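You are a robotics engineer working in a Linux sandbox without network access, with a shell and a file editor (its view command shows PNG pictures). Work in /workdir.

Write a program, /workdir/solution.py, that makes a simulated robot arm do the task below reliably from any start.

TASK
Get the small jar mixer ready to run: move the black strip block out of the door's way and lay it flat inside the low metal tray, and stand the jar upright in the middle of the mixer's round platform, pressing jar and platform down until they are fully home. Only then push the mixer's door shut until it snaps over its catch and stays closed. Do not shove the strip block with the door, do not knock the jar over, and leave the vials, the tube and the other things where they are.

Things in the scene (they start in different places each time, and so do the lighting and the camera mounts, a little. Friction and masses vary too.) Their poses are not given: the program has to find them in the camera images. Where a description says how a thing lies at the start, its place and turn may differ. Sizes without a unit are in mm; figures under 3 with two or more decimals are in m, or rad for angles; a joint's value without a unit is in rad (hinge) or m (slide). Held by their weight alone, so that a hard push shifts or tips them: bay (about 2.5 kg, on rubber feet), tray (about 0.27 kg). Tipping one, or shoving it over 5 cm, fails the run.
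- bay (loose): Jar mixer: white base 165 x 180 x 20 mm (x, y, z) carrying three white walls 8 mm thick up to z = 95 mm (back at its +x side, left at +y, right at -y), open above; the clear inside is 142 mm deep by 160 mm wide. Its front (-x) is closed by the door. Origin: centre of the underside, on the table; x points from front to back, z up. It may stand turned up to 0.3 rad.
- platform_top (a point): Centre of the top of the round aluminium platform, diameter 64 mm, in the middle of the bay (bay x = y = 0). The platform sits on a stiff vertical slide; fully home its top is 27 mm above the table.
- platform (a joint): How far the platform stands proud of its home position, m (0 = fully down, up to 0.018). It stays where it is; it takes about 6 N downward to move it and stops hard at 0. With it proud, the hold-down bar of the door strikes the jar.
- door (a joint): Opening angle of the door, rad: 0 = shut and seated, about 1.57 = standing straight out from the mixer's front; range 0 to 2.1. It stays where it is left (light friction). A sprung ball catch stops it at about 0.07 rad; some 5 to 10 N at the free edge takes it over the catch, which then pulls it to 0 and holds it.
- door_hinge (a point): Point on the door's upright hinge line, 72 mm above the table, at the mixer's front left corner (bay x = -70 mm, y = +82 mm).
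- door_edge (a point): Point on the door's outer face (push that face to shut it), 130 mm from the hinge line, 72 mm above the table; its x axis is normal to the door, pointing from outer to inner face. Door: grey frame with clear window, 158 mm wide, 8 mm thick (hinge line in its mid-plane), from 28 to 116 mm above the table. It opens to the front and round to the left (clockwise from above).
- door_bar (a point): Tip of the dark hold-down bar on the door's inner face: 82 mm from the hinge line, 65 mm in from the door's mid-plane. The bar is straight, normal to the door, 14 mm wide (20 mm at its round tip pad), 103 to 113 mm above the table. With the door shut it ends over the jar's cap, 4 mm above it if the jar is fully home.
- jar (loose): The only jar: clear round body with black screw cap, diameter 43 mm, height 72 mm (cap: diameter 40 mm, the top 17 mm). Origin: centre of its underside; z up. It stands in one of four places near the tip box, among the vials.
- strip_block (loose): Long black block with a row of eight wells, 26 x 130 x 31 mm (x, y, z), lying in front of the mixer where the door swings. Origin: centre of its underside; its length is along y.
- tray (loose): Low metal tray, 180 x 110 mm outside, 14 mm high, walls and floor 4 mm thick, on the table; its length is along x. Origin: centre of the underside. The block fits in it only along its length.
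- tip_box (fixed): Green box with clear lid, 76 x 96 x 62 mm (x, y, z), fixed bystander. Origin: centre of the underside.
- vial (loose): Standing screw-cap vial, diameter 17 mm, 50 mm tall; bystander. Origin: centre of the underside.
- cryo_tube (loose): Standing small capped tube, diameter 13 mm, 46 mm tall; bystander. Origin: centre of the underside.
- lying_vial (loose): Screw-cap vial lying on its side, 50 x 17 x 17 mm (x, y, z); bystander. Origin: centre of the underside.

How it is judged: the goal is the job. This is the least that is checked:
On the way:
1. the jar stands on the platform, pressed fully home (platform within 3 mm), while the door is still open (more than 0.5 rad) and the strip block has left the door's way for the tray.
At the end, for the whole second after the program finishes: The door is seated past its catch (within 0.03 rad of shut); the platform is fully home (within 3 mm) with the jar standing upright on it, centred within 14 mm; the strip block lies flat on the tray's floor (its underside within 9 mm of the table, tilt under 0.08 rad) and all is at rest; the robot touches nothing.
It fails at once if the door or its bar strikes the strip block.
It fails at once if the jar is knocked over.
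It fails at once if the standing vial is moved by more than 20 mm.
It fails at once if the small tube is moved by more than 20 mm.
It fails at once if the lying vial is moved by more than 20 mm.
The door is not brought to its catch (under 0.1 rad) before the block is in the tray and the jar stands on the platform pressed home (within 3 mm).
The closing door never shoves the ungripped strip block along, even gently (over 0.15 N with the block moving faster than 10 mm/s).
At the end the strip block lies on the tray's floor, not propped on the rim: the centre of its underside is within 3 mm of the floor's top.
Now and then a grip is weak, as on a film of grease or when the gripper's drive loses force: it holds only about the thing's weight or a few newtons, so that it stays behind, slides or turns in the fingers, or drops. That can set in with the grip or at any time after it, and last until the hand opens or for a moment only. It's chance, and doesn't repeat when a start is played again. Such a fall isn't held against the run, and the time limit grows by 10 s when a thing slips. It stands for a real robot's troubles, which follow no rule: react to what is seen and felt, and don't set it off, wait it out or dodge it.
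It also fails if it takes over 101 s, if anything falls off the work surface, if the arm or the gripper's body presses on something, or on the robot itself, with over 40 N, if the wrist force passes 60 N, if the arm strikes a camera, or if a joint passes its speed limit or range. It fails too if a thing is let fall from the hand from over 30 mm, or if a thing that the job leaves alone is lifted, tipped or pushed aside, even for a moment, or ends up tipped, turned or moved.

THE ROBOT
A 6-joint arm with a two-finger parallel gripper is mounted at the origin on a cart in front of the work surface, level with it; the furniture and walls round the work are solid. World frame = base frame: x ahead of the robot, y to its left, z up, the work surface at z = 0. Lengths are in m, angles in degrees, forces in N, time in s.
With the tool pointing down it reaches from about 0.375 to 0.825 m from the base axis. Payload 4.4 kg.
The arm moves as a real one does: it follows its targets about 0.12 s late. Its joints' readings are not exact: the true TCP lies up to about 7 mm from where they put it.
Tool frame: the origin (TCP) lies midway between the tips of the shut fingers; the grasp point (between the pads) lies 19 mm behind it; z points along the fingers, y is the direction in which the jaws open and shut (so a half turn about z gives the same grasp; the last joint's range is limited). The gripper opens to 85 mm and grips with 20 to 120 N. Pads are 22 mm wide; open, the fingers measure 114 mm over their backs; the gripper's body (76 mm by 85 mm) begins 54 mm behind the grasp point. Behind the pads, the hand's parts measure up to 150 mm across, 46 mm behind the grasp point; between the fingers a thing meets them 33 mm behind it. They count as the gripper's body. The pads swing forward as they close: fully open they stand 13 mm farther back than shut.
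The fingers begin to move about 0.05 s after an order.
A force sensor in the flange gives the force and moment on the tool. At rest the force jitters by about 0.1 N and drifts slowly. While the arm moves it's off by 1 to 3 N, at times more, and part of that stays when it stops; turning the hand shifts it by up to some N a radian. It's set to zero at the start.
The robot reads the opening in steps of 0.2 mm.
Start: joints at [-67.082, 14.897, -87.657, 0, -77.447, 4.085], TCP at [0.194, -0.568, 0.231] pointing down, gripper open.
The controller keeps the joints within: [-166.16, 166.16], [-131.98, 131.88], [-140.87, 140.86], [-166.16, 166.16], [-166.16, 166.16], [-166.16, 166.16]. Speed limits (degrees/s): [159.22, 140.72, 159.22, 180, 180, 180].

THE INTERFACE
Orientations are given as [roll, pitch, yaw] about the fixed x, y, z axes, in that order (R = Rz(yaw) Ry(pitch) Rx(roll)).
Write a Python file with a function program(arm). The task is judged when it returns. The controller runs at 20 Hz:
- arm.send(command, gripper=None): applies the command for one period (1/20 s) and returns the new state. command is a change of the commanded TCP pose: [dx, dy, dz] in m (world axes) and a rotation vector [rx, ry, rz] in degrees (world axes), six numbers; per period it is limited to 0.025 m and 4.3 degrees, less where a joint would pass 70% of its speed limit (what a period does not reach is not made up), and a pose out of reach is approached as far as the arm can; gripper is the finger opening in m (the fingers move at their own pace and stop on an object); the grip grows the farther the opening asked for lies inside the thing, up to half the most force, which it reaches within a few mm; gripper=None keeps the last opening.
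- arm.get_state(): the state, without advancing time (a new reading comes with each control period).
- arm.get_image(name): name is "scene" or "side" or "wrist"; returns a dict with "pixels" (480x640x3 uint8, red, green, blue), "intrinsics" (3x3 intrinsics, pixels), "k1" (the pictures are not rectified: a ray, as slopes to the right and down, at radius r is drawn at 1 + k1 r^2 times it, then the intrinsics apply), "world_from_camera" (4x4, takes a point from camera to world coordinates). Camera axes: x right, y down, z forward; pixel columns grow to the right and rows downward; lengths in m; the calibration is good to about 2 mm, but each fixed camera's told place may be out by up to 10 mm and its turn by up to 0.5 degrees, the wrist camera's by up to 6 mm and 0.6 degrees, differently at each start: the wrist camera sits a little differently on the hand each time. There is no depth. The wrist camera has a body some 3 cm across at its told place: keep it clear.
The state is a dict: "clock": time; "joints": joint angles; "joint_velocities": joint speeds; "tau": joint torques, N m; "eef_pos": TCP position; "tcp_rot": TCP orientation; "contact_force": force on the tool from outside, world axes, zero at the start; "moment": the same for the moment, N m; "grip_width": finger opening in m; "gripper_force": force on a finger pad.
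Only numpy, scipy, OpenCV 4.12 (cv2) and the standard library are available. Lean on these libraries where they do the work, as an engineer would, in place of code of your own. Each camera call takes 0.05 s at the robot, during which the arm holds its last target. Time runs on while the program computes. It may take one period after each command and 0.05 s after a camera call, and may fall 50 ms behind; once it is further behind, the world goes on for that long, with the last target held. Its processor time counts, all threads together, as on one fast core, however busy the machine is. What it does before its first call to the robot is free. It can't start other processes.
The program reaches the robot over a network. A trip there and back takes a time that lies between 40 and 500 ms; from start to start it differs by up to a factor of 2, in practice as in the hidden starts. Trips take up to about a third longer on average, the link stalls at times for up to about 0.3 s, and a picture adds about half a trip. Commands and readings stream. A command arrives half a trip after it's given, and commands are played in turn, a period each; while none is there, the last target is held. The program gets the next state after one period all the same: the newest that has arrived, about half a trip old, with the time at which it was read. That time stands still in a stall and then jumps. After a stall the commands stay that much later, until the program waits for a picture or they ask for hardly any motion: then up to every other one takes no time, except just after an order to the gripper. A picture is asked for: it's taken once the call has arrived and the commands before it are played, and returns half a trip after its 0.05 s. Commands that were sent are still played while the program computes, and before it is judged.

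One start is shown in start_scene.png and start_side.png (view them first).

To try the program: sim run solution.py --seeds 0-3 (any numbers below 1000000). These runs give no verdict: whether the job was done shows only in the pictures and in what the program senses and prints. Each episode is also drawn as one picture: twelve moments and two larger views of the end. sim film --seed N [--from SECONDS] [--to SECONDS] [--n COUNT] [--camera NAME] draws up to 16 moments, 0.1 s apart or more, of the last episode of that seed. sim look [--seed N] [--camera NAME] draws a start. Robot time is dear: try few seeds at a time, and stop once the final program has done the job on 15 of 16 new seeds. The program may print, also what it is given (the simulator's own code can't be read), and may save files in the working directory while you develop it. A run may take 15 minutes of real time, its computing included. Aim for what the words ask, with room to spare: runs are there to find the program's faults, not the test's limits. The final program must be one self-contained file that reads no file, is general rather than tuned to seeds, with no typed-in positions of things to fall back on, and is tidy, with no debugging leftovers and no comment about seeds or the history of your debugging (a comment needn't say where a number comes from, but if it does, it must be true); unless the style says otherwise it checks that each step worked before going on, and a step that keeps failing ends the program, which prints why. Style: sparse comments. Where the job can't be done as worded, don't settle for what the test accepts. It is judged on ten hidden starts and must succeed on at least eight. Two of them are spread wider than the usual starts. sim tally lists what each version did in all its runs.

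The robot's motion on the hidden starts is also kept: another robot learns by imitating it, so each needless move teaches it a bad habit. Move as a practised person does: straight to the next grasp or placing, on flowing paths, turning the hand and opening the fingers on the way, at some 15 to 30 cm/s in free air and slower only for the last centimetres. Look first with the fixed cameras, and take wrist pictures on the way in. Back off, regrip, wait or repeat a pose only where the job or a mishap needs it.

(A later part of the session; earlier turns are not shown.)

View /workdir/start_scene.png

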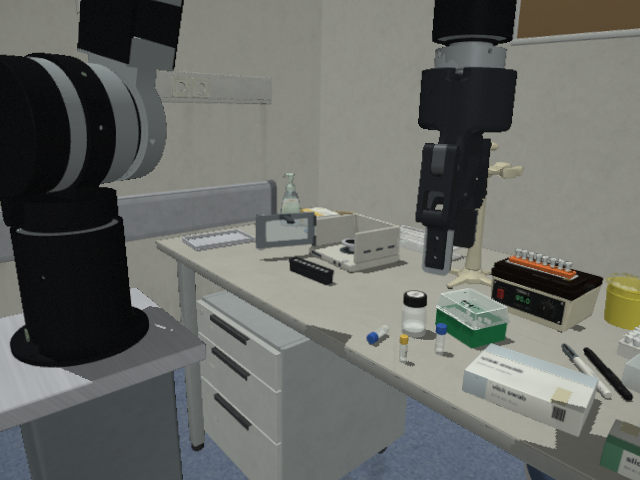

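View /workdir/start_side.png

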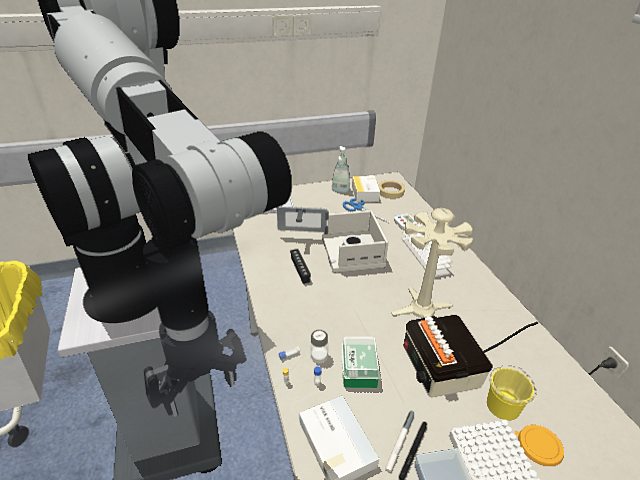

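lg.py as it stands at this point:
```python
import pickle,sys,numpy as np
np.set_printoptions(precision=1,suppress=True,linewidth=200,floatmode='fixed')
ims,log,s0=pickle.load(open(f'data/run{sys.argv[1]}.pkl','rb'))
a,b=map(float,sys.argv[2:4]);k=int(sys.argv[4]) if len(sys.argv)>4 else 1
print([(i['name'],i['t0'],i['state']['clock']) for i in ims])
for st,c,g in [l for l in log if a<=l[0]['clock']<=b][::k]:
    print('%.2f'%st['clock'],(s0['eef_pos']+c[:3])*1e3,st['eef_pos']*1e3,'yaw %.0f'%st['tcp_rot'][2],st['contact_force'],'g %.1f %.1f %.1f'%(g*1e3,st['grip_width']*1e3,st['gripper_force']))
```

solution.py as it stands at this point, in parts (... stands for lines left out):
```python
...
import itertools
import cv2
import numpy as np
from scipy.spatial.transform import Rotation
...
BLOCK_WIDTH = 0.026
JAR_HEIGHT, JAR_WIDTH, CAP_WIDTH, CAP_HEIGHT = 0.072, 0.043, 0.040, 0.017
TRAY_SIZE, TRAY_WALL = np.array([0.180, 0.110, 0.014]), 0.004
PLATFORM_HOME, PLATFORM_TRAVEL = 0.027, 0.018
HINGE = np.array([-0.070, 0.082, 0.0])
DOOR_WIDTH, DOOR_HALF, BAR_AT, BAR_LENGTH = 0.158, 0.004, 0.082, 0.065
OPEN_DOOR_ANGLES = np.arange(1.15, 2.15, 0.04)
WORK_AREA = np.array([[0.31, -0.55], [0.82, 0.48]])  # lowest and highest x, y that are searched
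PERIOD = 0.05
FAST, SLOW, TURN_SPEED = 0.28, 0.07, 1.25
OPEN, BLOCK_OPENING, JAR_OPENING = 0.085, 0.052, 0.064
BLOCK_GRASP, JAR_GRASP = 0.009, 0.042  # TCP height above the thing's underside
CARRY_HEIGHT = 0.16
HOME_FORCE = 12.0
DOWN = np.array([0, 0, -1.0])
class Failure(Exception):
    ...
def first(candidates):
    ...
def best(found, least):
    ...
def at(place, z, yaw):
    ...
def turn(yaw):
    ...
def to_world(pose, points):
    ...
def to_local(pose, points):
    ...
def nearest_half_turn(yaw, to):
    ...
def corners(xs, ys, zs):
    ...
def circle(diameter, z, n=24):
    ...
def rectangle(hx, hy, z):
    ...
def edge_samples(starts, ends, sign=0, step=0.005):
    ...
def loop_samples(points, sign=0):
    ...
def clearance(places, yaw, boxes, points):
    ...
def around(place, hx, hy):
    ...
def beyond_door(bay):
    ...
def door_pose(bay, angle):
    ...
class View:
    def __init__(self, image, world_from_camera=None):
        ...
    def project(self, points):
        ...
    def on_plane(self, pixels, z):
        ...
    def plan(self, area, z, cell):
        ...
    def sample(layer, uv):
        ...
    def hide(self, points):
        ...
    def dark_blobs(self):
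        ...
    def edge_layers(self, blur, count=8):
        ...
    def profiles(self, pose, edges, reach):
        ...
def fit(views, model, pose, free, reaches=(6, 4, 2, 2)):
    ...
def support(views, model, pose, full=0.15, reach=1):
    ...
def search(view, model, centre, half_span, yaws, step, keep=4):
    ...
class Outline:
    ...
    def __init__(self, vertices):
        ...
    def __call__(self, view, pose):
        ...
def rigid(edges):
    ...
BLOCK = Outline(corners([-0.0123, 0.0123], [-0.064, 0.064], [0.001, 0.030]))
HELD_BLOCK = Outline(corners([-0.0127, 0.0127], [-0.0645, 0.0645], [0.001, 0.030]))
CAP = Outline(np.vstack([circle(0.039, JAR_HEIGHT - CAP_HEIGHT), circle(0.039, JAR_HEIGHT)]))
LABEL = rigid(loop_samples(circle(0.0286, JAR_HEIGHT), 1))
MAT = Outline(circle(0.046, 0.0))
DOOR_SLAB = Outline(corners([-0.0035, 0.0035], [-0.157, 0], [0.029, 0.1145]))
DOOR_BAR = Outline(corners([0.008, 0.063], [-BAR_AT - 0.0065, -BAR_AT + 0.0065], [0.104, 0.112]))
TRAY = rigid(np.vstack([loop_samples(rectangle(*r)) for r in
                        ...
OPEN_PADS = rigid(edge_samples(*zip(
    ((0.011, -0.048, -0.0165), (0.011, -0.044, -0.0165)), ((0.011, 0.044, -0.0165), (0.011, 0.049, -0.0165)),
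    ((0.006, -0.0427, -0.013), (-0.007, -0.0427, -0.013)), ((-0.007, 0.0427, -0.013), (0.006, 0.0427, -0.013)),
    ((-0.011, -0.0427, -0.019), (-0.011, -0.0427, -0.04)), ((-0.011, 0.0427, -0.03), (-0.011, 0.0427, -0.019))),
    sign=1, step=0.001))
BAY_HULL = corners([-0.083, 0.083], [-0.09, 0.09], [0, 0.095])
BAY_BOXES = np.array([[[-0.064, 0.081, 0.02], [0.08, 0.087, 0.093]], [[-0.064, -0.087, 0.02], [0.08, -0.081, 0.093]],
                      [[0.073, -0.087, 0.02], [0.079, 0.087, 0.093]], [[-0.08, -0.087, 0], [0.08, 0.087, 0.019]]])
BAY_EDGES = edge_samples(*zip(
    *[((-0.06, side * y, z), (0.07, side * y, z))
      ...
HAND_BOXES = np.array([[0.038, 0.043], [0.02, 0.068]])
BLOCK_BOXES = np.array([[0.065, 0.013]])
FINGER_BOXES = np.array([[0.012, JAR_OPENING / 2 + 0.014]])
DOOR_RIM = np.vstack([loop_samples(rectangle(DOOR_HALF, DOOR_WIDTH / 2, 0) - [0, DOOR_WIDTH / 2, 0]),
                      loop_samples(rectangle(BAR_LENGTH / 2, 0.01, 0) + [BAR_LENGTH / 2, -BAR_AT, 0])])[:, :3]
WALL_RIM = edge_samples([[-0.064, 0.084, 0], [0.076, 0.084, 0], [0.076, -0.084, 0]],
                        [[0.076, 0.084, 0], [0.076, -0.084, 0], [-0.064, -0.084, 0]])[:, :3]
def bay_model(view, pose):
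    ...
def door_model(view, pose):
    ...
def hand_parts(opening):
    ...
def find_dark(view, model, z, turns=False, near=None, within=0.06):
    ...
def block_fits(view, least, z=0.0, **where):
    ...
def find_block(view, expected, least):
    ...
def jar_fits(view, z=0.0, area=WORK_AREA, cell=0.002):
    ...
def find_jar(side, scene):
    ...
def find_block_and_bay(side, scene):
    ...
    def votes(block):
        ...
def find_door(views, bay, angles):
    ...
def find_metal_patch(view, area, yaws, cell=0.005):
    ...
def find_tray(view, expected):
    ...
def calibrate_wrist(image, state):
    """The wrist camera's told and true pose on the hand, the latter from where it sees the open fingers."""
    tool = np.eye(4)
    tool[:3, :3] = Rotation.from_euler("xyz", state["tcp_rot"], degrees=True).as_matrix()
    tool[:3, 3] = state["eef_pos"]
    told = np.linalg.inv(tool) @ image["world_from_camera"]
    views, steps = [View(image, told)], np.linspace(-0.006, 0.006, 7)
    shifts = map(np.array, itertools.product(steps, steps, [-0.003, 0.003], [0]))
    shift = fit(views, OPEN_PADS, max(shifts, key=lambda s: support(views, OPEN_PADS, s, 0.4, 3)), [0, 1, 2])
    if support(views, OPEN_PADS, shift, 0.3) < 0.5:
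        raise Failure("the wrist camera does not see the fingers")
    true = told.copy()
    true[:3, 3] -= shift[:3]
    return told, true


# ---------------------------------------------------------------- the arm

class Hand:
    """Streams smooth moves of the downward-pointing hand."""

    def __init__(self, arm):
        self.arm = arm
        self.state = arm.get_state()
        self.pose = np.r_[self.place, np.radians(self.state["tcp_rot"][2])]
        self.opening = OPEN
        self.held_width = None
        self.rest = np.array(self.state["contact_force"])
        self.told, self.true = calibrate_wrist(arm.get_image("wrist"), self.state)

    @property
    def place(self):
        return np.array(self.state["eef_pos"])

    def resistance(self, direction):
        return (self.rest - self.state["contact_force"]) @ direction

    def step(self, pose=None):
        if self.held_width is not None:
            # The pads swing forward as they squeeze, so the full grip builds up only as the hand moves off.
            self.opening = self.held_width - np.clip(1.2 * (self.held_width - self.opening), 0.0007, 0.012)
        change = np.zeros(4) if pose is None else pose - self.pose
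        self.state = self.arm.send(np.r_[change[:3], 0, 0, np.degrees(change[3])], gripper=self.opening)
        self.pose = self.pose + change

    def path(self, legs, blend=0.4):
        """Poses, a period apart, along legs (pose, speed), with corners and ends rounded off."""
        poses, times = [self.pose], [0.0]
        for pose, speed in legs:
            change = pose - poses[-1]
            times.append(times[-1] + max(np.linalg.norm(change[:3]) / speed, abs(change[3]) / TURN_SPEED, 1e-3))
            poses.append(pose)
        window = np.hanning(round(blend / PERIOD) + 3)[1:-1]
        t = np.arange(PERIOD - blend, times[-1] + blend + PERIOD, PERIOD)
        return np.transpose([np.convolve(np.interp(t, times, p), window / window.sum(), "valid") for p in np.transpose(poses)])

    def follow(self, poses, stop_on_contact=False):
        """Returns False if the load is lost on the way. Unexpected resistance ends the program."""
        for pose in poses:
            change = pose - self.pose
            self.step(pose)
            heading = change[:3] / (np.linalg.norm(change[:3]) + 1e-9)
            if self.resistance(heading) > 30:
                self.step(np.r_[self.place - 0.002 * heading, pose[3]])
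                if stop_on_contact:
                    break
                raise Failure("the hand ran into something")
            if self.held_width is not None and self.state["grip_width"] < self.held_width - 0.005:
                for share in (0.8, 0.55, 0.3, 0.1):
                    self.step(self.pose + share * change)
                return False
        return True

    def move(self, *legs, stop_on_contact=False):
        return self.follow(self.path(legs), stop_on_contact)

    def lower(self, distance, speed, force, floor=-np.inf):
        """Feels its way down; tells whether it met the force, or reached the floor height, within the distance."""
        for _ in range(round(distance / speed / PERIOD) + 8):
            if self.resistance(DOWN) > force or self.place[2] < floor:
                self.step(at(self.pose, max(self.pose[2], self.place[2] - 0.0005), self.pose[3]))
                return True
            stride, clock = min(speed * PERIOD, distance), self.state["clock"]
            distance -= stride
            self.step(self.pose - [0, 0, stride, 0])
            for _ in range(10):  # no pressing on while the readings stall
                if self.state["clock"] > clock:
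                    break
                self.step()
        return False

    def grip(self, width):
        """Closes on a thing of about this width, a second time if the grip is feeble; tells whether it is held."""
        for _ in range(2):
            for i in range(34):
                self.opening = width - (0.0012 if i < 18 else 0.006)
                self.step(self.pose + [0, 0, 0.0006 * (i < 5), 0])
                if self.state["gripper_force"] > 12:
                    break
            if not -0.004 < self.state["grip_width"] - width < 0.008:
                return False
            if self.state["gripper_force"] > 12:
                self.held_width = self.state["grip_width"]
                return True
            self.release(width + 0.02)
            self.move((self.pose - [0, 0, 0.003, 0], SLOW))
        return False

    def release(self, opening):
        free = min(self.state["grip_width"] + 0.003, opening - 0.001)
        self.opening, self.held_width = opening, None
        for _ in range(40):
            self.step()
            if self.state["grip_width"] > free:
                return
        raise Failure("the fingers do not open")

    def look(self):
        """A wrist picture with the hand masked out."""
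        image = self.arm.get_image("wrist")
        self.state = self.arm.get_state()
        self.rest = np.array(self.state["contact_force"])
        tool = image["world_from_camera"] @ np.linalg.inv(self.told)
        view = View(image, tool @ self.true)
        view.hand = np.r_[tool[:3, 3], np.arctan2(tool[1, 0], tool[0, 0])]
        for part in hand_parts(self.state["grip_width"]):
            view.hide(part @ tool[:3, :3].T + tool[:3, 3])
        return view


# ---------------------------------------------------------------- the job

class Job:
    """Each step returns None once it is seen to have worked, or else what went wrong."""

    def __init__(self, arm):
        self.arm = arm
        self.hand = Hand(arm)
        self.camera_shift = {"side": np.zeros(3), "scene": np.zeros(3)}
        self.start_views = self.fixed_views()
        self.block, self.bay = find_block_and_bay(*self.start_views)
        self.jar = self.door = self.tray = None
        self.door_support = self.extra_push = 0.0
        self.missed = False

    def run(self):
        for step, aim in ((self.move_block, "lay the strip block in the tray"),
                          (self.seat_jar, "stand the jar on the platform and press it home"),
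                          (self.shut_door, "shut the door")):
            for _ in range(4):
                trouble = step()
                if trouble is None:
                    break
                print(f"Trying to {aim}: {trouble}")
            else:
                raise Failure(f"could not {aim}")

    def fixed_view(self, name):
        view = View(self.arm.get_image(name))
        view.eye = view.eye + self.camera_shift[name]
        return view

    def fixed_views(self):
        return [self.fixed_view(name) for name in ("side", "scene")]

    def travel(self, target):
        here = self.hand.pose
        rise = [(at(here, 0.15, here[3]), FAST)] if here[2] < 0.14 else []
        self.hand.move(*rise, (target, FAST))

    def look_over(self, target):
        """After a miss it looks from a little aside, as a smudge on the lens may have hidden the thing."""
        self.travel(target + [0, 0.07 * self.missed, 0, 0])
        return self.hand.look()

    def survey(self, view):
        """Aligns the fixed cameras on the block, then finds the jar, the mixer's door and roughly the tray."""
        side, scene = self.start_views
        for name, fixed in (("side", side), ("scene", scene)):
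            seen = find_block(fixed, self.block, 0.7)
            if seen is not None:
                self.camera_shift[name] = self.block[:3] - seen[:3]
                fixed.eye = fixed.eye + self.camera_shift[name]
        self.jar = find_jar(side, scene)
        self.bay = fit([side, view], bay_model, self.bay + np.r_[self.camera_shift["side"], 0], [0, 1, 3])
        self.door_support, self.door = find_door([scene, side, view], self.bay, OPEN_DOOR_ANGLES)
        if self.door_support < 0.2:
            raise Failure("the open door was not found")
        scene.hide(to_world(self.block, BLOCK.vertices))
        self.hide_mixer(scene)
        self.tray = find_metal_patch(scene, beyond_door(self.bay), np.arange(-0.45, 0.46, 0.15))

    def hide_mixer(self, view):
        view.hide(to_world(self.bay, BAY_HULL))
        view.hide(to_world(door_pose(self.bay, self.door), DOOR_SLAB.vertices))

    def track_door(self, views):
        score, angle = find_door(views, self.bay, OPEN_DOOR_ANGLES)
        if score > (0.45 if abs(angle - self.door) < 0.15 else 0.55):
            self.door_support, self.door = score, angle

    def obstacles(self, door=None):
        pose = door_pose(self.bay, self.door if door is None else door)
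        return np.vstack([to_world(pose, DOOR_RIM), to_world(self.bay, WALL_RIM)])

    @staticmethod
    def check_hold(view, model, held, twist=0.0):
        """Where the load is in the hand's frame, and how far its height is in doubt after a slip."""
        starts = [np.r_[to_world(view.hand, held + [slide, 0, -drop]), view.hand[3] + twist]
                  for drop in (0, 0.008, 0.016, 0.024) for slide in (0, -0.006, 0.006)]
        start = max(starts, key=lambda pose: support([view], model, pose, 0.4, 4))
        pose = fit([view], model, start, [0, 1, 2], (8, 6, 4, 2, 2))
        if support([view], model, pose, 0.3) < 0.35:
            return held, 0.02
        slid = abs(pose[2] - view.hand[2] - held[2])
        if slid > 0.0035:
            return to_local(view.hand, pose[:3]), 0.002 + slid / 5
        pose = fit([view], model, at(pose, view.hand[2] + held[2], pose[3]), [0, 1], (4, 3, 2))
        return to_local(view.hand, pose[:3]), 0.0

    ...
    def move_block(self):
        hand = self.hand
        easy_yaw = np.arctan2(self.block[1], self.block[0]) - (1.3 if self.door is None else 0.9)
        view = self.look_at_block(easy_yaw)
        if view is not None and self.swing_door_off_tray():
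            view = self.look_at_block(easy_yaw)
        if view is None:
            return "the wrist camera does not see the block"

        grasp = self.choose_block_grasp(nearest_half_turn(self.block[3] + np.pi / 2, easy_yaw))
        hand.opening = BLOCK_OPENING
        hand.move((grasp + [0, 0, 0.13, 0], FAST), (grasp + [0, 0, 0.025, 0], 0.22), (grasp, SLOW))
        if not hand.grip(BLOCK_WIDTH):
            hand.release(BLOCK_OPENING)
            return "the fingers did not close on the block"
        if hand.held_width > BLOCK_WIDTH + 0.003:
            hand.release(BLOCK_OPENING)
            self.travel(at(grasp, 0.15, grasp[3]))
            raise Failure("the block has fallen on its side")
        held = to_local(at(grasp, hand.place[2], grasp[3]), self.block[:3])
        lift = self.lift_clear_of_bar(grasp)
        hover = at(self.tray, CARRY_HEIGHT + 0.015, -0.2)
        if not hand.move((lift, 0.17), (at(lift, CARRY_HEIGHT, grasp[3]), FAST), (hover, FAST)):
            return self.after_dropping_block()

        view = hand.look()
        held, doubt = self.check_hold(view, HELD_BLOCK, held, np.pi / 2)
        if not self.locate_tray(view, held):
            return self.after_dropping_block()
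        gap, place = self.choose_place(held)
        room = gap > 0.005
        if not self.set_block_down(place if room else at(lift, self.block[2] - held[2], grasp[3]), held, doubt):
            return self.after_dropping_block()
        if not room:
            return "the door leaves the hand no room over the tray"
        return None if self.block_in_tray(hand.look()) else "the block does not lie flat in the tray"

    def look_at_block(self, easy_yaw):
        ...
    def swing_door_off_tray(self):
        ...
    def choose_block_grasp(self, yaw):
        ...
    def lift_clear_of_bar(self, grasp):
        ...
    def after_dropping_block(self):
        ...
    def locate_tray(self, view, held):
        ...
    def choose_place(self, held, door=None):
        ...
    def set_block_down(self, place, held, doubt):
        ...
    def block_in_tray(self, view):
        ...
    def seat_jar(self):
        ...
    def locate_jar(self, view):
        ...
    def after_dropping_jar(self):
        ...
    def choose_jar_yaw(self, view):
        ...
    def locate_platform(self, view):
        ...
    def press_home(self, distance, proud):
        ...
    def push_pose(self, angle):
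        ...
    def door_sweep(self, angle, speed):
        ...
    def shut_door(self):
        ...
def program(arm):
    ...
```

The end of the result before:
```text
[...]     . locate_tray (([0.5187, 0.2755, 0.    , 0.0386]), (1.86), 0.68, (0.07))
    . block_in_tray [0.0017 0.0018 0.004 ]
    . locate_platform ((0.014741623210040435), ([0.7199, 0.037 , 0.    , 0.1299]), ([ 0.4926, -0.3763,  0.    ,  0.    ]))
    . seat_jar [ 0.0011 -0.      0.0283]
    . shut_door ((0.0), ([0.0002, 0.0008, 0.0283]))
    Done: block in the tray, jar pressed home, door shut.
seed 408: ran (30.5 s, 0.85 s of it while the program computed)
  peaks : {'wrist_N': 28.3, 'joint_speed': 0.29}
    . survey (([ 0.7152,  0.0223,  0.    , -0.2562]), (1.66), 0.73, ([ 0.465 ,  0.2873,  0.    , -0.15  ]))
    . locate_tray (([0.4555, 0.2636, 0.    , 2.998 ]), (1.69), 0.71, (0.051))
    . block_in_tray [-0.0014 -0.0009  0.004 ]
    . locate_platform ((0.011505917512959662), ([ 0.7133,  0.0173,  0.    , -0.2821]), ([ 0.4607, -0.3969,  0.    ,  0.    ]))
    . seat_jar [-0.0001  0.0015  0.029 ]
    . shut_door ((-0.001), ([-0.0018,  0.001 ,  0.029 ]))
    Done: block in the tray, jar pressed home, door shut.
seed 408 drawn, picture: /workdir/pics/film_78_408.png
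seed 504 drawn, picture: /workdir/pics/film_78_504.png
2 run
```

```bash
cd /workdir && python3 lg.py 504 15.5 17.3 2; python3 lg.py 504 19.6 23.2; python3 lg.py 408 20 23.5; cat > t21.py <<'E'
import pickle,glob,numpy as np
for f in sorted(glob.glob('data/run*.pkl')):
    ims,log,s0=pickle.load(open(f,'rb'))
    P=np.array([l[0]['eef_pos'] for l in log]);F=np.array([l[0]['contact_force'] for l in log]);W=np.array([l[0]['grip_width'] for l in log]);G=np.array([l[0]['gripper_force'] for l in log])
    h=np.where((abs(W-.04)<.003)&(G>12))[0]
    if not len(h): continue
    k=h[(P[h,1]>-.1)&(P[h,0]>.55)];j=h[P[h,1]<-.12];i=k[F[k,2].argmax()]
    print(f[8:-4].rjust(3),'grip z %.1f'%(P[j[0],2]*1e3),P[j[0],:2].round(2),'stop z %.1f'%(P[k,2].min()*1e3),P[i,:2].round(2),'rel %.1f'%((P[k,2].min()-P[j[0],2]-.027)*1e3),'F %.0f'%F[i,2], 'maxF %.0f at z %.0f'%(np.linalg.norm(F,axis=1).max(),P[np.linalg.norm(F,axis=1).argmax(),2]*1e3))
E
python3 t21.py
```

```text
[('wrist', 0.0, 0.1583), ('side', 0.1583, 0.35), ('scene', 0.35, 0.525), ('wrist', 3.5083, 3.7417), ('wrist', 8.0333, 8.275), ('wrist', 11.7583, 12.0083), ('wrist', 14.7583, 14.9917), ('wrist', 19.05, 19.2833), ('wrist', 23.1417, 23.4167), ('wrist', 29.025, 29.2583)]
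15.50 [ 492.6 -376.2   87.4] [ 498.5 -380.0  150.1] yaw 7 [-0.7  1.3  3.2] g 64.0 64.0 0.0
15.61 [ 492.6 -376.3   72.4] [ 498.8 -380.2  125.8] yaw 7 [-1.9  1.4  0.2] g 64.0 64.0 0.0
15.69 [ 492.6 -376.3   61.7] [ 496.8 -378.9  103.9] yaw 7 [-2.3  1.4  0.5] g 64.0 64.0 0.0
15.78 [ 492.6 -376.3   54.0] [ 495.1 -377.7   83.9] yaw 7 [-1.3 -0.4 -1.2] g 64.0 64.0 0.0
15.88 [ 492.6 -376.3   47.8] [ 494.2 -377.2   68.5] yaw 7 [-2.1  0.7 -0.7] g 64.0 64.0 0.0
15.97 [ 492.6 -376.3   43.7] [ 493.2 -376.5   60.1] yaw 7 [-0.8  1.0 -0.2] g 64.0 64.0 0.0
16.09 [ 492.6 -376.3   42.2] [ 493.8 -376.9   56.7] yaw 7 [-0.4  1.4  0.6] g 64.0 64.0 0.0
16.19 [ 492.6 -376.3   42.0] [ 495.2 -377.8   53.8] yaw 7 [-1.6  0.4  0.7] g 64.0 64.0 0.0
16.30 [ 492.6 -376.3   43.2] [ 494.3 -377.2   47.9] yaw 7 [-0.8  0.8 -0.4] g 38.8 64.0 0.0
16.40 [ 492.6 -376.3   44.4] [ 492.8 -376.2   43.0] yaw 7 [-1.4  0.9 -0.4] g 38.8 63.4 0.0
16.50 [ 492.6 -376.3   45.0] [ 492.2 -375.8   41.5] yaw 7 [-1.3  1.3 -0.1] g 38.8 49.7 0.0
16.59 [ 492.6 -376.3   45.0] [ 492.2 -375.9   41.6] yaw 7 [-1.2  2.1 11.0] g 38.8 39.5 29.5
16.71 [ 492.6 -376.3   46.1] [ 492.2 -375.9   41.6] yaw 7 [-1.2  1.8 13.0] g 38.5 39.5 30.8
16.79 [ 492.6 -376.3   52.3] [ 492.2 -375.9   41.6] yaw 7 [-1.1  1.8 12.8] g 38.0 39.5 30.8
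16.90 [ 492.6 -376.3   66.1] [ 492.2 -375.9   41.6] yaw 7 [-1.8  2.4 12.7] g 37.3 39.2 40.8
17.00 [ 492.6 -376.3   85.0] [ 491.9 -375.6   42.9] yaw 7 [-0.4  1.0 -1.7] g 36.4 39.0 52.8
17.11 [ 493.1 -375.4  104.9] [ 487.9 -373.0   50.1] yaw 7 [-1.3  2.4 -2.0] g 35.0 38.8 60.1
17.21 [ 495.8 -369.8  124.0] [ 486.7 -372.2   66.7] yaw 7 [-2.0  2.2 -2.7] g 33.0 38.8 60.1
17.30 [ 502.3 -356.8  142.0] [ 489.3 -373.9   88.8] yaw 7 [-2.4  0.8 -0.8] g 30.1 38.8 60.1
[('wrist', 0.0, 0.1583), ('side', 0.1583, 0.35), ('scene', 0.35, 0.525), ('wrist', 3.5083, 3.7417), ('wrist', 8.0333, 8.275), ('wrist', 11.7583, 12.0083), ('wrist', 14.7583, 14.9917), ('wrist', 19.05, 19.2833), ('wrist', 23.1417, 23.4167), ('wrist', 29.025, 29.2583)]
19.75 [717.8  35.8 129.1] [693.2  20.3 174.5] yaw 7 [-2.2  0.7 -0.7] g 27.5 38.8 60.1
19.79 [719.5  37.0 120.6] [696.2  22.0 171.3] yaw 7 [-1.0  1.5 -0.9] g 27.5 38.8 60.1
19.85 [720.3  37.4 112.8] [699.3  23.9 165.6] yaw 7 [-2.9  0.1 -0.6] g 27.5 38.8 60.1
19.89 [720.4  37.5 105.8] [701.9  25.6 160.8] yaw 7 [-1.0  0.6  0.2] g 27.5 38.8 60.1
19.94 [720.4  37.5  99.9] [706.1  28.3 153.9] yaw 7 [-0.4  0.6  0.6] g 27.5 38.8 60.1
19.99 [720.4  37.5  95.2] [711.0  31.4 145.7] yaw 7 [-1.3  0.9  1.1] g 27.5 38.8 60.1
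20.03 [720.4  37.5  91.4] [714.8  33.8 137.8] yaw 7 [0.3 1.5 0.5] g 27.5 38.8 60.1
20.08 [720.4  37.5  88.5] [718.1  36.0 127.2] yaw 7 [-0.5  0.7  0.6] g 27.5 38.8 60.1
20.14 [720.4  37.5  86.2] [719.8  37.3 114.5] yaw 7 [-1.8  0.5 -1.6] g 27.5 38.8 60.1
20.19 [720.4  37.5  84.3] [721.1  37.8 106.2] yaw 7 [-2.2  1.9 -1.4] g 27.5 38.8 60.1
20.24 [720.4  37.5  82.7] [722.1  37.9 100.2] yaw 7 [-1.6  1.1 -2.0] g 27.5 38.8 60.1
20.29 [720.4  37.5  81.1] [722.2  37.9  95.9] yaw 7 [-0.9  1.6 -1.0] g 27.5 38.8 60.1
20.35 [720.4  37.5  79.6] [721.8  37.8  92.8] yaw 7 [-0.8  1.0 -1.0] g 27.5 38.8 60.1
20.39 [720.4  37.5  78.1] [721.4  37.8  90.9] yaw 7 [-0.3  1.1 -1.5] g 27.5 38.8 60.1
20.45 [720.4  37.5  76.6] [721.1  37.7  88.9] yaw 7 [-1.6  0.5 -1.5] g 27.5 38.8 60.1
20.50 [720.4  37.5  75.2] [721.2  37.8  87.9] yaw 7 [-1.5  0.9 -1.7] g 27.5 38.8 60.1
20.53 [720.4  37.5  73.8] [721.5  37.8  87.5] yaw 7 [-1.6  0.8 -1.2] g 27.5 38.8 60.1
20.59 [720.4  37.5  72.6] [722.2  37.9  86.9] yaw 7 [-1.9  0.8 -0.9] g 27.5 38.8 60.1
20.62 [720.4  37.5  71.7] [722.5  37.9  86.3] yaw 7 [-1.5  1.2 -0.6] g 27.5 38.8 60.1
20.70 [720.4  37.5  71.1] [722.7  37.9  84.0] yaw 7 [-1.0  0.7  3.0] g 27.5 38.8 60.5
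20.74 [720.4  37.5  70.7] [722.6  37.9  82.2] yaw 7 [-1.0  1.4  3.6] g 27.5 38.8 60.5
20.80 [720.4  37.5  70.6] [722.1  37.9  79.2] yaw 7 [0.2 1.6 3.4] g 27.5 38.8 60.5
20.82 [720.4  37.5  70.6] [721.8  37.8  77.9] yaw 7 [-0.5  2.1  2.9] g 27.5 38.8 60.5
20.89 [720.4  37.5  70.6] [721.0  37.7  74.6] yaw 7 [-0.0  0.7  2.1] g 27.5 38.8 60.5
20.94 [720.4  37.5  70.4] [720.4  37.7  72.5] yaw 7 [0.4 0.4 2.9] g 27.5 38.8 60.5
20.99 [720.4  37.5  70.2] [720.0  37.6  71.1] yaw 7 [-0.4  1.2  2.7] g 27.5 38.8 60.5
21.05 [720.4  37.5  70.0] [719.9  37.6  70.2] yaw 7 [-0.8  1.4  2.7] g 27.5 38.8 60.5
21.09 [720.4  37.5  69.8] [719.9  37.6  70.1] yaw 7 [-0.9  1.5  2.3] g 27.5 38.8 60.5
21.15 [720.4  37.5  69.6] [720.0  37.6  70.1] yaw 7 [-1.5  1.3  1.7] g 27.5 38.8 60.5
21.19 [720.4  37.5  69.4] [720.0  37.6  70.1] yaw 7 [-2.0  1.5  1.7] g 27.5 38.8 60.5
21.25 [720.4  37.5  69.2] [720.1  37.6  70.1] yaw 7 [-1.8  1.6  2.2] g 27.5 38.8 60.5
21.29 [720.4  37.5  69.0] [720.3  37.6  70.1] yaw 7 [-1.7  1.5  1.8] g 27.5 38.8 60.5
21.34 [720.4  37.5  68.8] [720.4  37.7  70.1] yaw 7 [-1.7  1.4  1.8] g 27.5 38.8 60.5
21.39 [720.4  37.5  68.6] [720.5  37.7  70.1] yaw 7 [-1.8  1.2  2.1] g 27.5 38.8 60.5
21.43 [720.4  37.5  68.4] [720.6  37.7  70.1] yaw 7 [-1.8  1.3  1.6] g 27.5 38.8 60.5
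21.47 [720.4  37.5  68.2] [720.7  37.7  70.1] yaw 7 [-1.3  1.5  1.8] g 27.5 38.8 60.5
21.55 [720.4  37.5  68.0] [720.9  37.7  70.1] yaw 7 [-1.6  1.2  1.9] g 27.5 38.8 60.5
21.59 [720.4  37.5  67.8] [721.0  37.7  70.1] yaw 7 [-1.9  1.5  2.1] g 27.5 38.8 60.5
21.62 [720.4  37.5  67.6] [721.0  37.7  70.1] yaw 7 [-1.8  1.5  2.4] g 27.5 38.8 60.5
21.70 [720.4  37.5  67.4] [721.0  37.7  69.9] yaw 7 [-1.8  1.5  2.7] g 27.5 38.8 60.5
21.74 [720.4  37.5  67.2] [720.8  37.7  69.6] yaw 7 [-0.8  1.2  2.5] g 27.5 38.8 60.5
21.79 [720.4  37.5  67.0] [720.7  37.7  69.4] yaw 7 [-0.9  0.9  2.6] g 27.5 38.8 60.5
21.85 [720.4  37.5  66.8] [720.6  37.7  69.2] yaw 7 [-1.1  0.7  2.6] g 27.5 38.8 60.5
21.88 [720.4  37.5  66.6] [720.6  37.7  69.1] yaw 7 [-1.3  1.1  2.6] g 27.5 38.8 60.5
21.94 [720.4  37.5  66.4] [720.6  37.7  68.7] yaw 7 [-0.9  1.0  2.4] g 27.5 38.8 60.5
21.99 [720.4  37.5  66.2] [720.7  37.7  68.4] yaw 7 [-0.8  1.9 18.3] g 27.5 38.8 62.0
22.05 [720.4  37.5  67.9] [720.7  37.7  68.3] yaw 7 [-1.3  2.0 28.0] g 27.5 38.8 63.0
22.09 [720.4  37.5  67.9] [720.8  37.7  68.3] yaw 7 [-1.6  1.8 27.7] g 64.0 38.8 63.0
22.14 [720.4  37.5  67.9] [720.8  37.7  68.3] yaw 7 [-2.1  1.8 28.0] g 64.0 38.8 63.0
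22.18 [720.4  37.5  67.9] [720.9  37.7  68.3] yaw 7 [-2.5  1.5 27.9] g 64.0 38.8 63.1
22.22 [720.4  37.5  67.9] [720.9  37.7  68.3] yaw 7 [-3.0  1.6 28.2] g 64.0 38.8 63.1
22.29 [720.4  37.5  67.9] [720.7  37.7  68.0] yaw 7 [-2.0  1.3 -0.6] g 64.0 43.4 0.0
22.34 [720.4  37.5  68.1] [720.7  37.7  68.0] yaw 7 [-1.6  1.5 -0.1] g 64.0 50.6 0.0
22.39 [720.4  37.5  69.0] [720.7  37.7  68.0] yaw 7 [-1.5  1.5 -0.6] g 64.0 58.1 0.0
22.45 [720.4  37.5  71.2] [720.7  37.7  68.0] yaw 7 [-1.5  1.3 -0.5] g 64.0 63.8 0.0
22.50 [720.4  37.5  75.2] [720.7  37.7  68.0] yaw 7 [-1.4  1.3 -0.4] g 64.0 64.0 0.0
22.53 [720.4  37.6  81.2] [720.7  37.7  68.0] yaw 7 [-1.5  1.4 -0.3] g 64.0 64.0 0.0
22.57 [720.1  37.7  89.1] [720.7  37.7  68.0] yaw 7 [-1.5  1.3 -0.3] g 64.0 64.0 0.0
22.62 [719.4  38.3  98.5] [720.7  37.7  68.0] yaw 7 [-1.3  1.2 -0.2] g 64.0 64.0 0.0
22.68 [717.7  39.5 108.8] [720.7  37.7  68.0] yaw 7 [-1.2  1.3 -0.5] g 64.0 64.0 0.0
22.68 [715.0  41.5 119.5] [720.7  37.7  68.0] yaw 7 [-0.5  1.4 -0.0] g 64.0 64.0 0.0
22.80 [711.4  44.1 130.1] [714.8  37.0  69.9] yaw 7 [-2.0  1.9 -0.6] g 64.0 64.0 0.0
22.84 [707.4  47.0 139.8] [712.8  36.8  73.3] yaw 7 [-2.2  1.4 -2.0] g 64.0 64.0 0.0
22.88 [703.6  49.8 147.8] [712.3  36.8  79.0] yaw 7 [-2.6  1.2 -2.5] g 64.0 64.0 0.0
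22.93 [700.7  51.9 153.7] [713.3  36.9  87.9] yaw 7 [-1.1  1.2 -2.1] g 64.0 64.0 0.0
22.99 [698.8  53.3 157.4] [714.0  37.0 100.8] yaw 7 [-2.5  0.1 -0.3] g 64.0 64.0 0.0
23.05 [697.9  53.9 159.2] [713.4  37.8 115.3] yaw 7 [-1.8  0.4 -0.7] g 64.0 64.0 0.0
23.09 [697.6  54.2 159.9] [713.1  39.5 126.8] yaw 7 [-1.9  0.0  0.2] g 64.0 64.0 0.0
23.14 [697.5  54.2 160.0] [712.8  42.4 140.9] yaw 7 [-0.4 -0.9  0.2] g 64.0 64.0 0.0
[('wrist', 0.0, 0.175), ('side', 0.175, 0.3833), ('scene', 0.3833, 0.5917), ('wrist', 3.6333, 3.8833), ('wrist', 8.4667, 8.7167), ('wrist', 12.275, 12.5083), ('wrist', 15.3833, 15.6167), ('wrist', 19.7667, 20.025), ('wrist', 23.6417, 23.9083), ('wrist', 28.8583, 29.1083)]
20.07 [677.7  16.7 176.8] [677.1  16.8 177.2] yaw -15 [ 0.3  0.2 -2.0] g 27.5 38.6 60.3
20.11 [678.5  16.7 175.9] [677.1  16.8 177.2] yaw -15 [ 0.5  0.5 -1.6] g 27.5 38.6 60.3
20.18 [680.5  16.7 173.6] [677.0  16.8 177.2] yaw -15 [ 0.4  0.3 -1.8] g 27.5 38.6 60.3
20.23 [684.2  16.8 169.3] [677.0  16.8 177.2] yaw -15 [ 0.7  0.0 -1.7] g 27.5 38.6 60.3
20.27 [689.5  16.9 163.0] [677.0  16.8 177.2] yaw -15 [ 0.8  0.2 -1.8] g 27.5 38.6 60.3
20.30 [695.7  17.0 155.0] [677.0  16.8 177.3] yaw -15 [ 0.5  0.1 -2.2] g 27.5 38.6 60.3
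20.37 [702.0  17.2 145.8] [678.0  16.9 177.7] yaw -15 [-0.5  0.3 -1.4] g 27.5 38.6 60.3
20.43 [707.2  17.3 136.3] [680.2  17.1 177.3] yaw -15 [-1.1  0.8 -0.3] g 27.5 38.6 60.3
20.47 [710.8  17.4 127.1] [682.7  17.3 175.8] yaw -15 [-1.4  1.2  1.0] g 27.5 38.6 60.3
20.52 [712.7  17.4 118.4] [689.5  17.9 170.9] yaw -15 [0.5 1.8 0.3] g 27.5 38.6 60.3
20.57 [713.5  17.4 110.6] [696.2  18.5 163.7] yaw -15 [ 0.2  0.3 -0.2] g 27.5 38.6 60.3
20.62 [713.6  17.4 103.7] [702.5  19.0 153.9] yaw -16 [ 0.1  0.3 -0.5] g 27.5 38.6 60.3
20.68 [713.6  17.4  97.8] [707.5  19.4 142.1] yaw -16 [-0.1  0.4 -0.2] g 27.5 38.6 60.3
20.72 [713.6  17.4  93.1] [710.2  19.4 131.6] yaw -16 [ 1.6  0.2 -0.3] g 27.5 38.6 60.3
20.77 [713.6  17.4  89.4] [711.7  19.1 119.3] yaw -16 [ 1.9  0.3 -0.6] g 27.5 38.6 60.3
20.82 [713.6  17.4  86.5] [712.9  18.8 109.4] yaw -16 [ 1.7 -0.5 -1.2] g 27.5 38.6 60.3
20.86 [713.6  17.4  84.2] [714.2  18.6 103.7] yaw -16 [ 1.2  0.2 -1.7] g 27.5 38.6 60.3
20.93 [713.6  17.4  82.3] [715.4  18.2  97.8] yaw -16 [ 1.0  0.5 -2.0] g 27.5 38.6 60.3
20.98 [713.6  17.4  80.7] [715.5  18.0  95.0] yaw -16 [ 0.3  0.7 -2.2] g 27.5 38.6 60.3
21.02 [713.6  17.4  79.2] [715.2  17.7  92.6] yaw -16 [ 0.4 -0.1 -1.3] g 27.5 38.6 60.3
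21.07 [713.6  17.4  77.7] [715.0  17.6  90.8] yaw -16 [ 0.8  0.2 -0.8] g 27.5 38.6 60.3
21.12 [713.6  17.4  76.2] [715.0  17.5  89.7] yaw -16 [ 0.6  0.2 -0.2] g 27.5 38.6 60.3
21.18 [713.6  17.4  74.9] [715.4  17.5  88.1] yaw -16 [0.8 0.9 0.1] g 27.5 38.6 60.3
21.23 [713.6  17.4  73.7] [715.7  17.5  87.0] yaw -16 [ 1.3  0.6 -0.2] g 27.5 38.6 60.3
21.27 [713.6  17.4  72.9] [715.8  17.4  85.1] yaw -16 [ 0.8  0.5 -0.1] g 27.5 38.6 60.3
21.32 [713.6  17.4  72.3] [715.8  17.4  82.8] yaw -16 [2.0 1.3 2.6] g 27.5 38.6 60.7
21.34 [713.6  17.4  72.0] [715.7  17.4  81.9] yaw -16 [1.2 0.8 2.9] g 27.5 38.6 60.7
21.42 [713.6  17.4  71.9] [715.0  17.3  78.1] yaw -16 [-0.2 -0.3  3.3] g 27.5 38.6 60.7
21.47 [713.6  17.4  71.9] [714.4  17.2  75.6] yaw -16 [1.1 0.5 2.6] g 27.5 38.6 60.7
21.52 [713.6  17.4  71.7] [713.8  17.1  73.4] yaw -16 [ 0.7 -0.4  2.4] g 27.5 38.6 60.7
21.58 [713.6  17.4  71.5] [713.3  17.1  72.0] yaw -16 [1.2 0.6 1.9] g 27.5 38.6 60.7
21.62 [713.6  17.4  71.3] [713.2  17.1  71.6] yaw -16 [0.7 0.2 2.0] g 27.5 38.6 60.7
21.68 [713.6  17.4  71.1] [713.3  17.1  71.6] yaw -16 [ 0.3 -0.1  2.0] g 27.5 38.6 60.7
21.72 [713.6  17.4  70.9] [713.3  17.1  71.6] yaw -16 [ 0.0 -0.4  2.2] g 27.5 38.6 60.7
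21.77 [713.6  17.4  70.7] [713.4  17.1  71.6] yaw -16 [-0.5 -0.1  2.2] g 27.5 38.6 60.7
21.80 [713.6  17.4  70.5] [713.4  17.1  71.6] yaw -16 [-0.4  0.0  1.9] g 27.5 38.6 60.7
21.87 [713.6  17.4  70.3] [713.6  17.1  71.6] yaw -16 [-0.5  0.2  1.9] g 27.5 38.6 60.7
21.93 [713.6  17.4  70.1] [713.8  17.1  71.6] yaw -16 [-0.4  0.2  2.2] g 27.5 38.6 60.7
21.97 [713.6  17.4  69.9] [713.9  17.1  71.6] yaw -16 [-0.5  0.1  2.3] g 27.5 38.6 60.6
22.00 [713.6  17.4  69.7] [713.9  17.1  71.6] yaw -16 [-0.7  0.2  2.7] g 27.5 38.6 60.6
22.05 [713.6  17.4  69.5] [714.1  17.2  71.6] yaw -16 [-0.4  0.1  2.3] g 27.5 38.6 60.6
22.12 [713.6  17.4  69.3] [714.2  17.2  71.6] yaw -16 [-0.1  0.5  2.2] g 27.5 38.6 60.6
22.18 [713.6  17.4  69.1] [714.4  17.2  71.6] yaw -16 [0.1 0.3 2.4] g 27.5 38.6 60.6
22.23 [713.6  17.4  68.9] [714.3  17.2  71.3] yaw -16 [0.6 0.8 2.3] g 27.5 38.6 60.6
22.24 [713.6  17.4  68.7] [714.2  17.2  71.2] yaw -16 [0.9 0.5 2.3] g 27.5 38.6 60.6
22.32 [713.6  17.4  68.5] [713.9  17.1  70.8] yaw -16 [0.7 0.0 2.6] g 27.5 38.6 60.7
22.37 [713.6  17.4  68.3] [713.8  17.1  70.7] yaw -16 [0.8 0.1 2.6] g 27.5 38.6 60.7
22.39 [713.6  17.4  68.1] [713.8  17.1  70.6] yaw -16 [0.6 0.3 3.0] g 27.5 38.6 60.7
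22.48 [713.6  17.4  67.9] [713.8  17.1  70.1] yaw -16 [0.6 0.9 3.0] g 27.5 38.6 60.7
22.52 [713.6  17.4  67.7] [713.8  17.1  69.8] yaw -16 [ 0.9  0.7 14.3] g 27.5 38.6 61.7
22.57 [713.6  17.4  69.3] [713.9  17.1  69.6] yaw -16 [ 0.6  0.4 26.9] g 27.5 38.6 63.0
22.60 [713.6  17.4  69.3] [713.9  17.1  69.6] yaw -16 [ 0.2  0.1 27.8] g 64.0 38.6 63.1
22.64 [713.6  17.4  69.3] [714.0  17.1  69.6] yaw -16 [-0.4 -0.3 28.0] g 64.0 38.6 63.2
22.73 [713.6  17.4  69.3] [714.0  17.1  69.6] yaw -16 [-0.6 -0.6 28.2] g 64.0 38.8 63.3
22.76 [713.6  17.4  69.3] [714.0  17.1  69.6] yaw -16 [-0.6 -0.7 28.2] g 64.0 38.8 63.3
22.82 [713.6  17.4  69.3] [713.9  17.1  69.4] yaw -16 [1.2 1.0 0.9] g 64.0 45.8 0.0
22.88 [713.6  17.4  69.5] [713.9  17.1  69.4] yaw -16 [1.2 1.2 0.5] g 64.0 54.4 0.0
22.91 [713.6  17.4  70.4] [713.9  17.1  69.4] yaw -16 [ 0.9  0.9 -0.1] g 64.0 59.2 0.0
22.98 [713.6  17.4  72.6] [713.9  17.1  69.4] yaw -16 [0.9 0.8 0.2] g 64.0 64.0 0.0
23.02 [713.6  17.4  76.6] [713.9  17.1  69.4] yaw -16 [0.9 0.7 0.3] g 64.0 64.0 0.0
23.07 [713.6  17.5  82.6] [713.9  17.1  69.4] yaw -16 [0.9 0.8 0.1] g 64.0 64.0 0.0
23.12 [713.4  17.8  90.5] [713.9  17.1  69.4] yaw -16 [0.9 1.0 0.0] g 64.0 64.0 0.0
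23.18 [712.9  18.7  99.9] [713.9  17.1  69.4] yaw -16 [1.0 0.9 0.0] g 64.0 64.0 0.0
23.23 [711.8  20.7 110.2] [713.0  17.1  69.4] yaw -16 [ 1.4  1.3 -0.1] g 64.0 64.0 0.0
23.27 [710.0  23.7 121.0] [710.2  16.8  70.0] yaw -16 [ 0.1  0.7 -1.2] g 64.0 64.0 0.0
23.31 [707.8  27.7 131.5] [708.1  16.7  71.3] yaw -16 [-0.2  1.4 -1.9] g 64.0 64.0 0.0
23.36 [705.3  32.1 141.0] [705.8  16.5  75.8] yaw -16 [-0.9  0.3 -2.2] g 64.0 64.0 0.0
23.41 [703.1  36.0 148.8] [705.0  16.4  83.9] yaw -16 [-0.7 -0.7 -2.3] g 64.0 64.0 0.0
23.48 [701.4  39.0 154.4] [705.9  16.9 100.0] yaw -16 [-0.2 -0.6 -1.1] g 64.0 64.0 0.0
 10 grip z 43.1 [ 0.37 -0.29] stop z 69.3 [ 0.69 -0.03] rel -0.8 F 23 maxF 23 at z 69
100 grip z 43.2 [ 0.43 -0.32] stop z 69.8 [0.66 0.03] rel -0.4 F 31 maxF 31 at z 70
103 grip z 43.0 [ 0.43 -0.18] stop z 69.5 [0.63 0.12] rel -0.5 F 18 maxF 28 at z 11
 11 grip z 41.4 [ 0.48 -0.19] stop z 67.8 [ 0.65 -0.02] rel -0.6 F 35 maxF 35 at z 68
118 grip z 43.1 [ 0.45 -0.26] stop z 69.7 [0.64 0.02] rel -0.3 F 24 maxF 24 at z 70
 12 grip z 43.1 [ 0.49 -0.35] stop z 70.0 [0.66 0.11] rel -0.1 F 31 maxF 31 at z 70
124 grip z 43.5 [ 0.53 -0.38] stop z 70.8 [0.63 0.15] rel 0.3 F 29 maxF 29 at z 71
 13 grip z 43.0 [ 0.5  -0.42] stop z 70.2 [ 0.65 -0.07] rel 0.2 F 30 maxF 30 at z 70
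136 grip z 41.9 [ 0.48 -0.37] stop z 69.0 [0.64 0.07] rel 0.1 F 27 maxF 27 at z 69
 14 grip z 41.1 [ 0.52 -0.18] stop z 67.4 [0.71 0.09] rel -0.6 F 29 maxF 29 at z 67
 15 grip z 43.0 [ 0.48 -0.36] stop z 69.9 [0.67 0.01] rel -0.1 F 28 maxF 28 at z 70
 16 grip z 43.4 [ 0.44 -0.29] stop z 70.1 [0.64 0.05] rel -0.4 F 33 maxF 33 at z 70
 17 grip z 43.4 [ 0.46 -0.4 ] stop z 70.1 [0.7  0.01] rel -0.2 F 32 maxF 32 at z 70
408 grip z 42.9 [ 0.46 -0.4 ] stop z 69.6 [0.71 0.02] rel -0.3 F 28 maxF 28 at z 70
  5 grip z 42.9 [ 0.45 -0.29] stop z 69.4 [ 0.66 -0.01] rel -0.5 F 32 maxF 40 at z 10
504 grip z 41.6 [ 0.49 -0.38] stop z 68.3 [0.72 0.04] rel -0.3 F 28 maxF 31 at z 15
  6 grip z 43.1 [ 0.47 -0.25] stop z 69.6 [0.68 0.04] rel -0.4 F 24 maxF 24 at z 11
  7 grip z 42.9 [ 0.39 -0.31] stop z 69.3 [0.68 0.1 ] rel -0.7 F 24 maxF 25 at z 11
  8 grip z 43.1 [ 0.53 -0.38] stop z 70.4 [0.64 0.12] rel 0.3 F 28 maxF 28 at z 70
  9 grip z 43.2 [ 0.44 -0.35] stop z 64.6 [ 0.69 -0.05] rel -5.6 F 29 maxF 30 at z 65
```

```bash
cd /workdir && python3 - <<'E'
import cv2,numpy as np
im=cv2.imread('pics/part_1_504.png',0)
T=[im[r*225:(r+1)*225,c*300:(c+1)*300].astype(np.float32) for r in range(4) for c in range(4)]
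ref=cv2.resize(T[2][148:182,114:148],None,fx=8,fy=8,interpolation=cv2.INTER_CUBIC)
for i,t in enumerate(T):
    m=cv2.matchTemplate(cv2.resize(t[138:192,104:158],None,fx=8,fy=8,interpolation=cv2.INTER_CUBIC),ref,cv2.TM_CCOEFF_NORMED)
    print('%.1f'%(20.4+.3*i),(np.array(cv2.minMaxLoc(m)[3])-80)/8*640/300,round(float(m.max()),2))
E
cat > t22.py <<'E'
import sys
exec(open('t15.py').read().split('def one')[0])
_f=S.fit
def ft(v,m,p,free,*a):
    r=_f(v,m,p,free,*a)
    if sys._getframe(1).f_code.co_name=='check_hold' and m is S.LABEL and len(free)==3:
        h=S.to_local(v[0].hand,r[:3]);u=[v[0].project(r[:3]+[0,0,.072-d]) for d in (0,.001)];M.append((h*1e3,u[1]-u[0]))
    return r
S.fit=ft
for f in sorted(glob.glob('data/run*.pkl')):
    ims,log,s0=pickle.load(open(f,'rb'));M=[];go(ims,s0,None)
    P=np.array([l[0]['eef_pos'] for l in log]);W=np.array([l[0]['grip_width'] for l in log]);G=np.array([l[0]['gripper_force'] for l in log]);h=np.where((abs(W-.04)<.003)&(G>12))[0]
    if M: print(f[8:-4],M[0],'seen minus assumed z %.1f'%(M[0][0][2]+P[h[P[h,1]<-.12][0],2]*1e3))
E
python3 t22.py
```

```text
20.4 [ 3.46666667 -0.53333333] 0.97
20.7 [0.         0.26666667] 0.99
21.0 [0. 0.] 1.0
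21.3 [0. 0.] 1.0
21.6 [0. 0.] 1.0
21.9 [0. 0.] 1.0
22.2 [0. 0.] 1.0
22.5 [0. 0.] 1.0
22.8 [0. 0.] 1.0
23.1 [0. 0.] 1.0
23.4 [0. 0.] 1.0
23.7 [ 1.33333333 -8.26666667] 0.94
24.0 [ 1.33333333 -8.26666667] 0.94
24.3 [ 1.33333333 -8.26666667] 0.94
24.6 [ 1.33333333 -8.26666667] 0.94
24.9 [ 1.06666667 -8.        ] 0.94
10 (array([ -0.8146,  -0.0549, -43.7527]), array([ 0.2831, -1.5579])) seen minus assumed z -0.6
100 (array([ -2.0503,  -0.0789, -44.8788]), array([ 0.2322, -1.6154])) seen minus assumed z -1.7
103 (array([ -0.3606,  -0.03  , -43.731 ]), array([ 0.172 , -1.5913])) seen minus assumed z -0.7
11 (array([  0.6919,  -0.1855, -41.6625]), array([ 0.1905, -1.5992])) seen minus assumed z -0.2
118 (array([  0.1059,  -0.181 , -43.5319]), array([ 0.2626, -1.4868])) seen minus assumed z -0.5
124 (array([ -1.9882,  -0.1503, -45.1267]), array([ 0.2013, -1.539 ])) seen minus assumed z -1.6
13 (array([ -1.6673,  -0.0036, -44.171 ]), array([ 0.1721, -1.613 ])) seen minus assumed z -1.1
136 (array([ -1.0728,  -0.0527, -43.9233]), array([ 0.3142, -1.4708])) seen minus assumed z -2.0
14 (array([ -0.8144,   0.0311, -43.0687]), array([ 0.2013, -1.6369])) seen minus assumed z -2.0
15 (array([ -0.2403,  -0.1435, -44.3078]), array([ 0.352 , -1.6085])) seen minus assumed z -1.3
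16 (array([ -0.2409,  -0.3272, -43.8786]), array([ 0.2494, -1.6642])) seen minus assumed z -0.5
17 (array([  0.2011,  -0.3593, -42.8419]), array([ 0.2629, -1.6013])) seen minus assumed z 0.5
408 (array([ -1.2219,  -0.047 , -44.2896]), array([ 0.3107, -1.6023])) seen minus assumed z -1.4
5 (array([ -0.8054,  -0.3749, -43.0606]), array([ 0.1907, -1.4589])) seen minus assumed z -0.2
504 (array([ -1.4469,  -0.352 , -42.8305]), array([ 0.3072, -1.6565])) seen minus assumed z -1.3
6 (array([ -0.7556,  -0.1362, -44.2023]), array([ 0.1974, -1.653 ])) seen minus assumed z -1.1
7 (array([  0.187 ,  -0.1892, -43.3177]), array([ 0.2611, -1.5971])) seen minus assumed z -0.4
8 (array([ -1.2286,  -0.1782, -44.9089]), array([ 0.2639, -1.5789])) seen minus assumed z -1.8
9 (array([ -1.3918,  -0.0249, -43.4937]), array([ 0.1782, -1.6014])) seen minus assumed z -0.3
```

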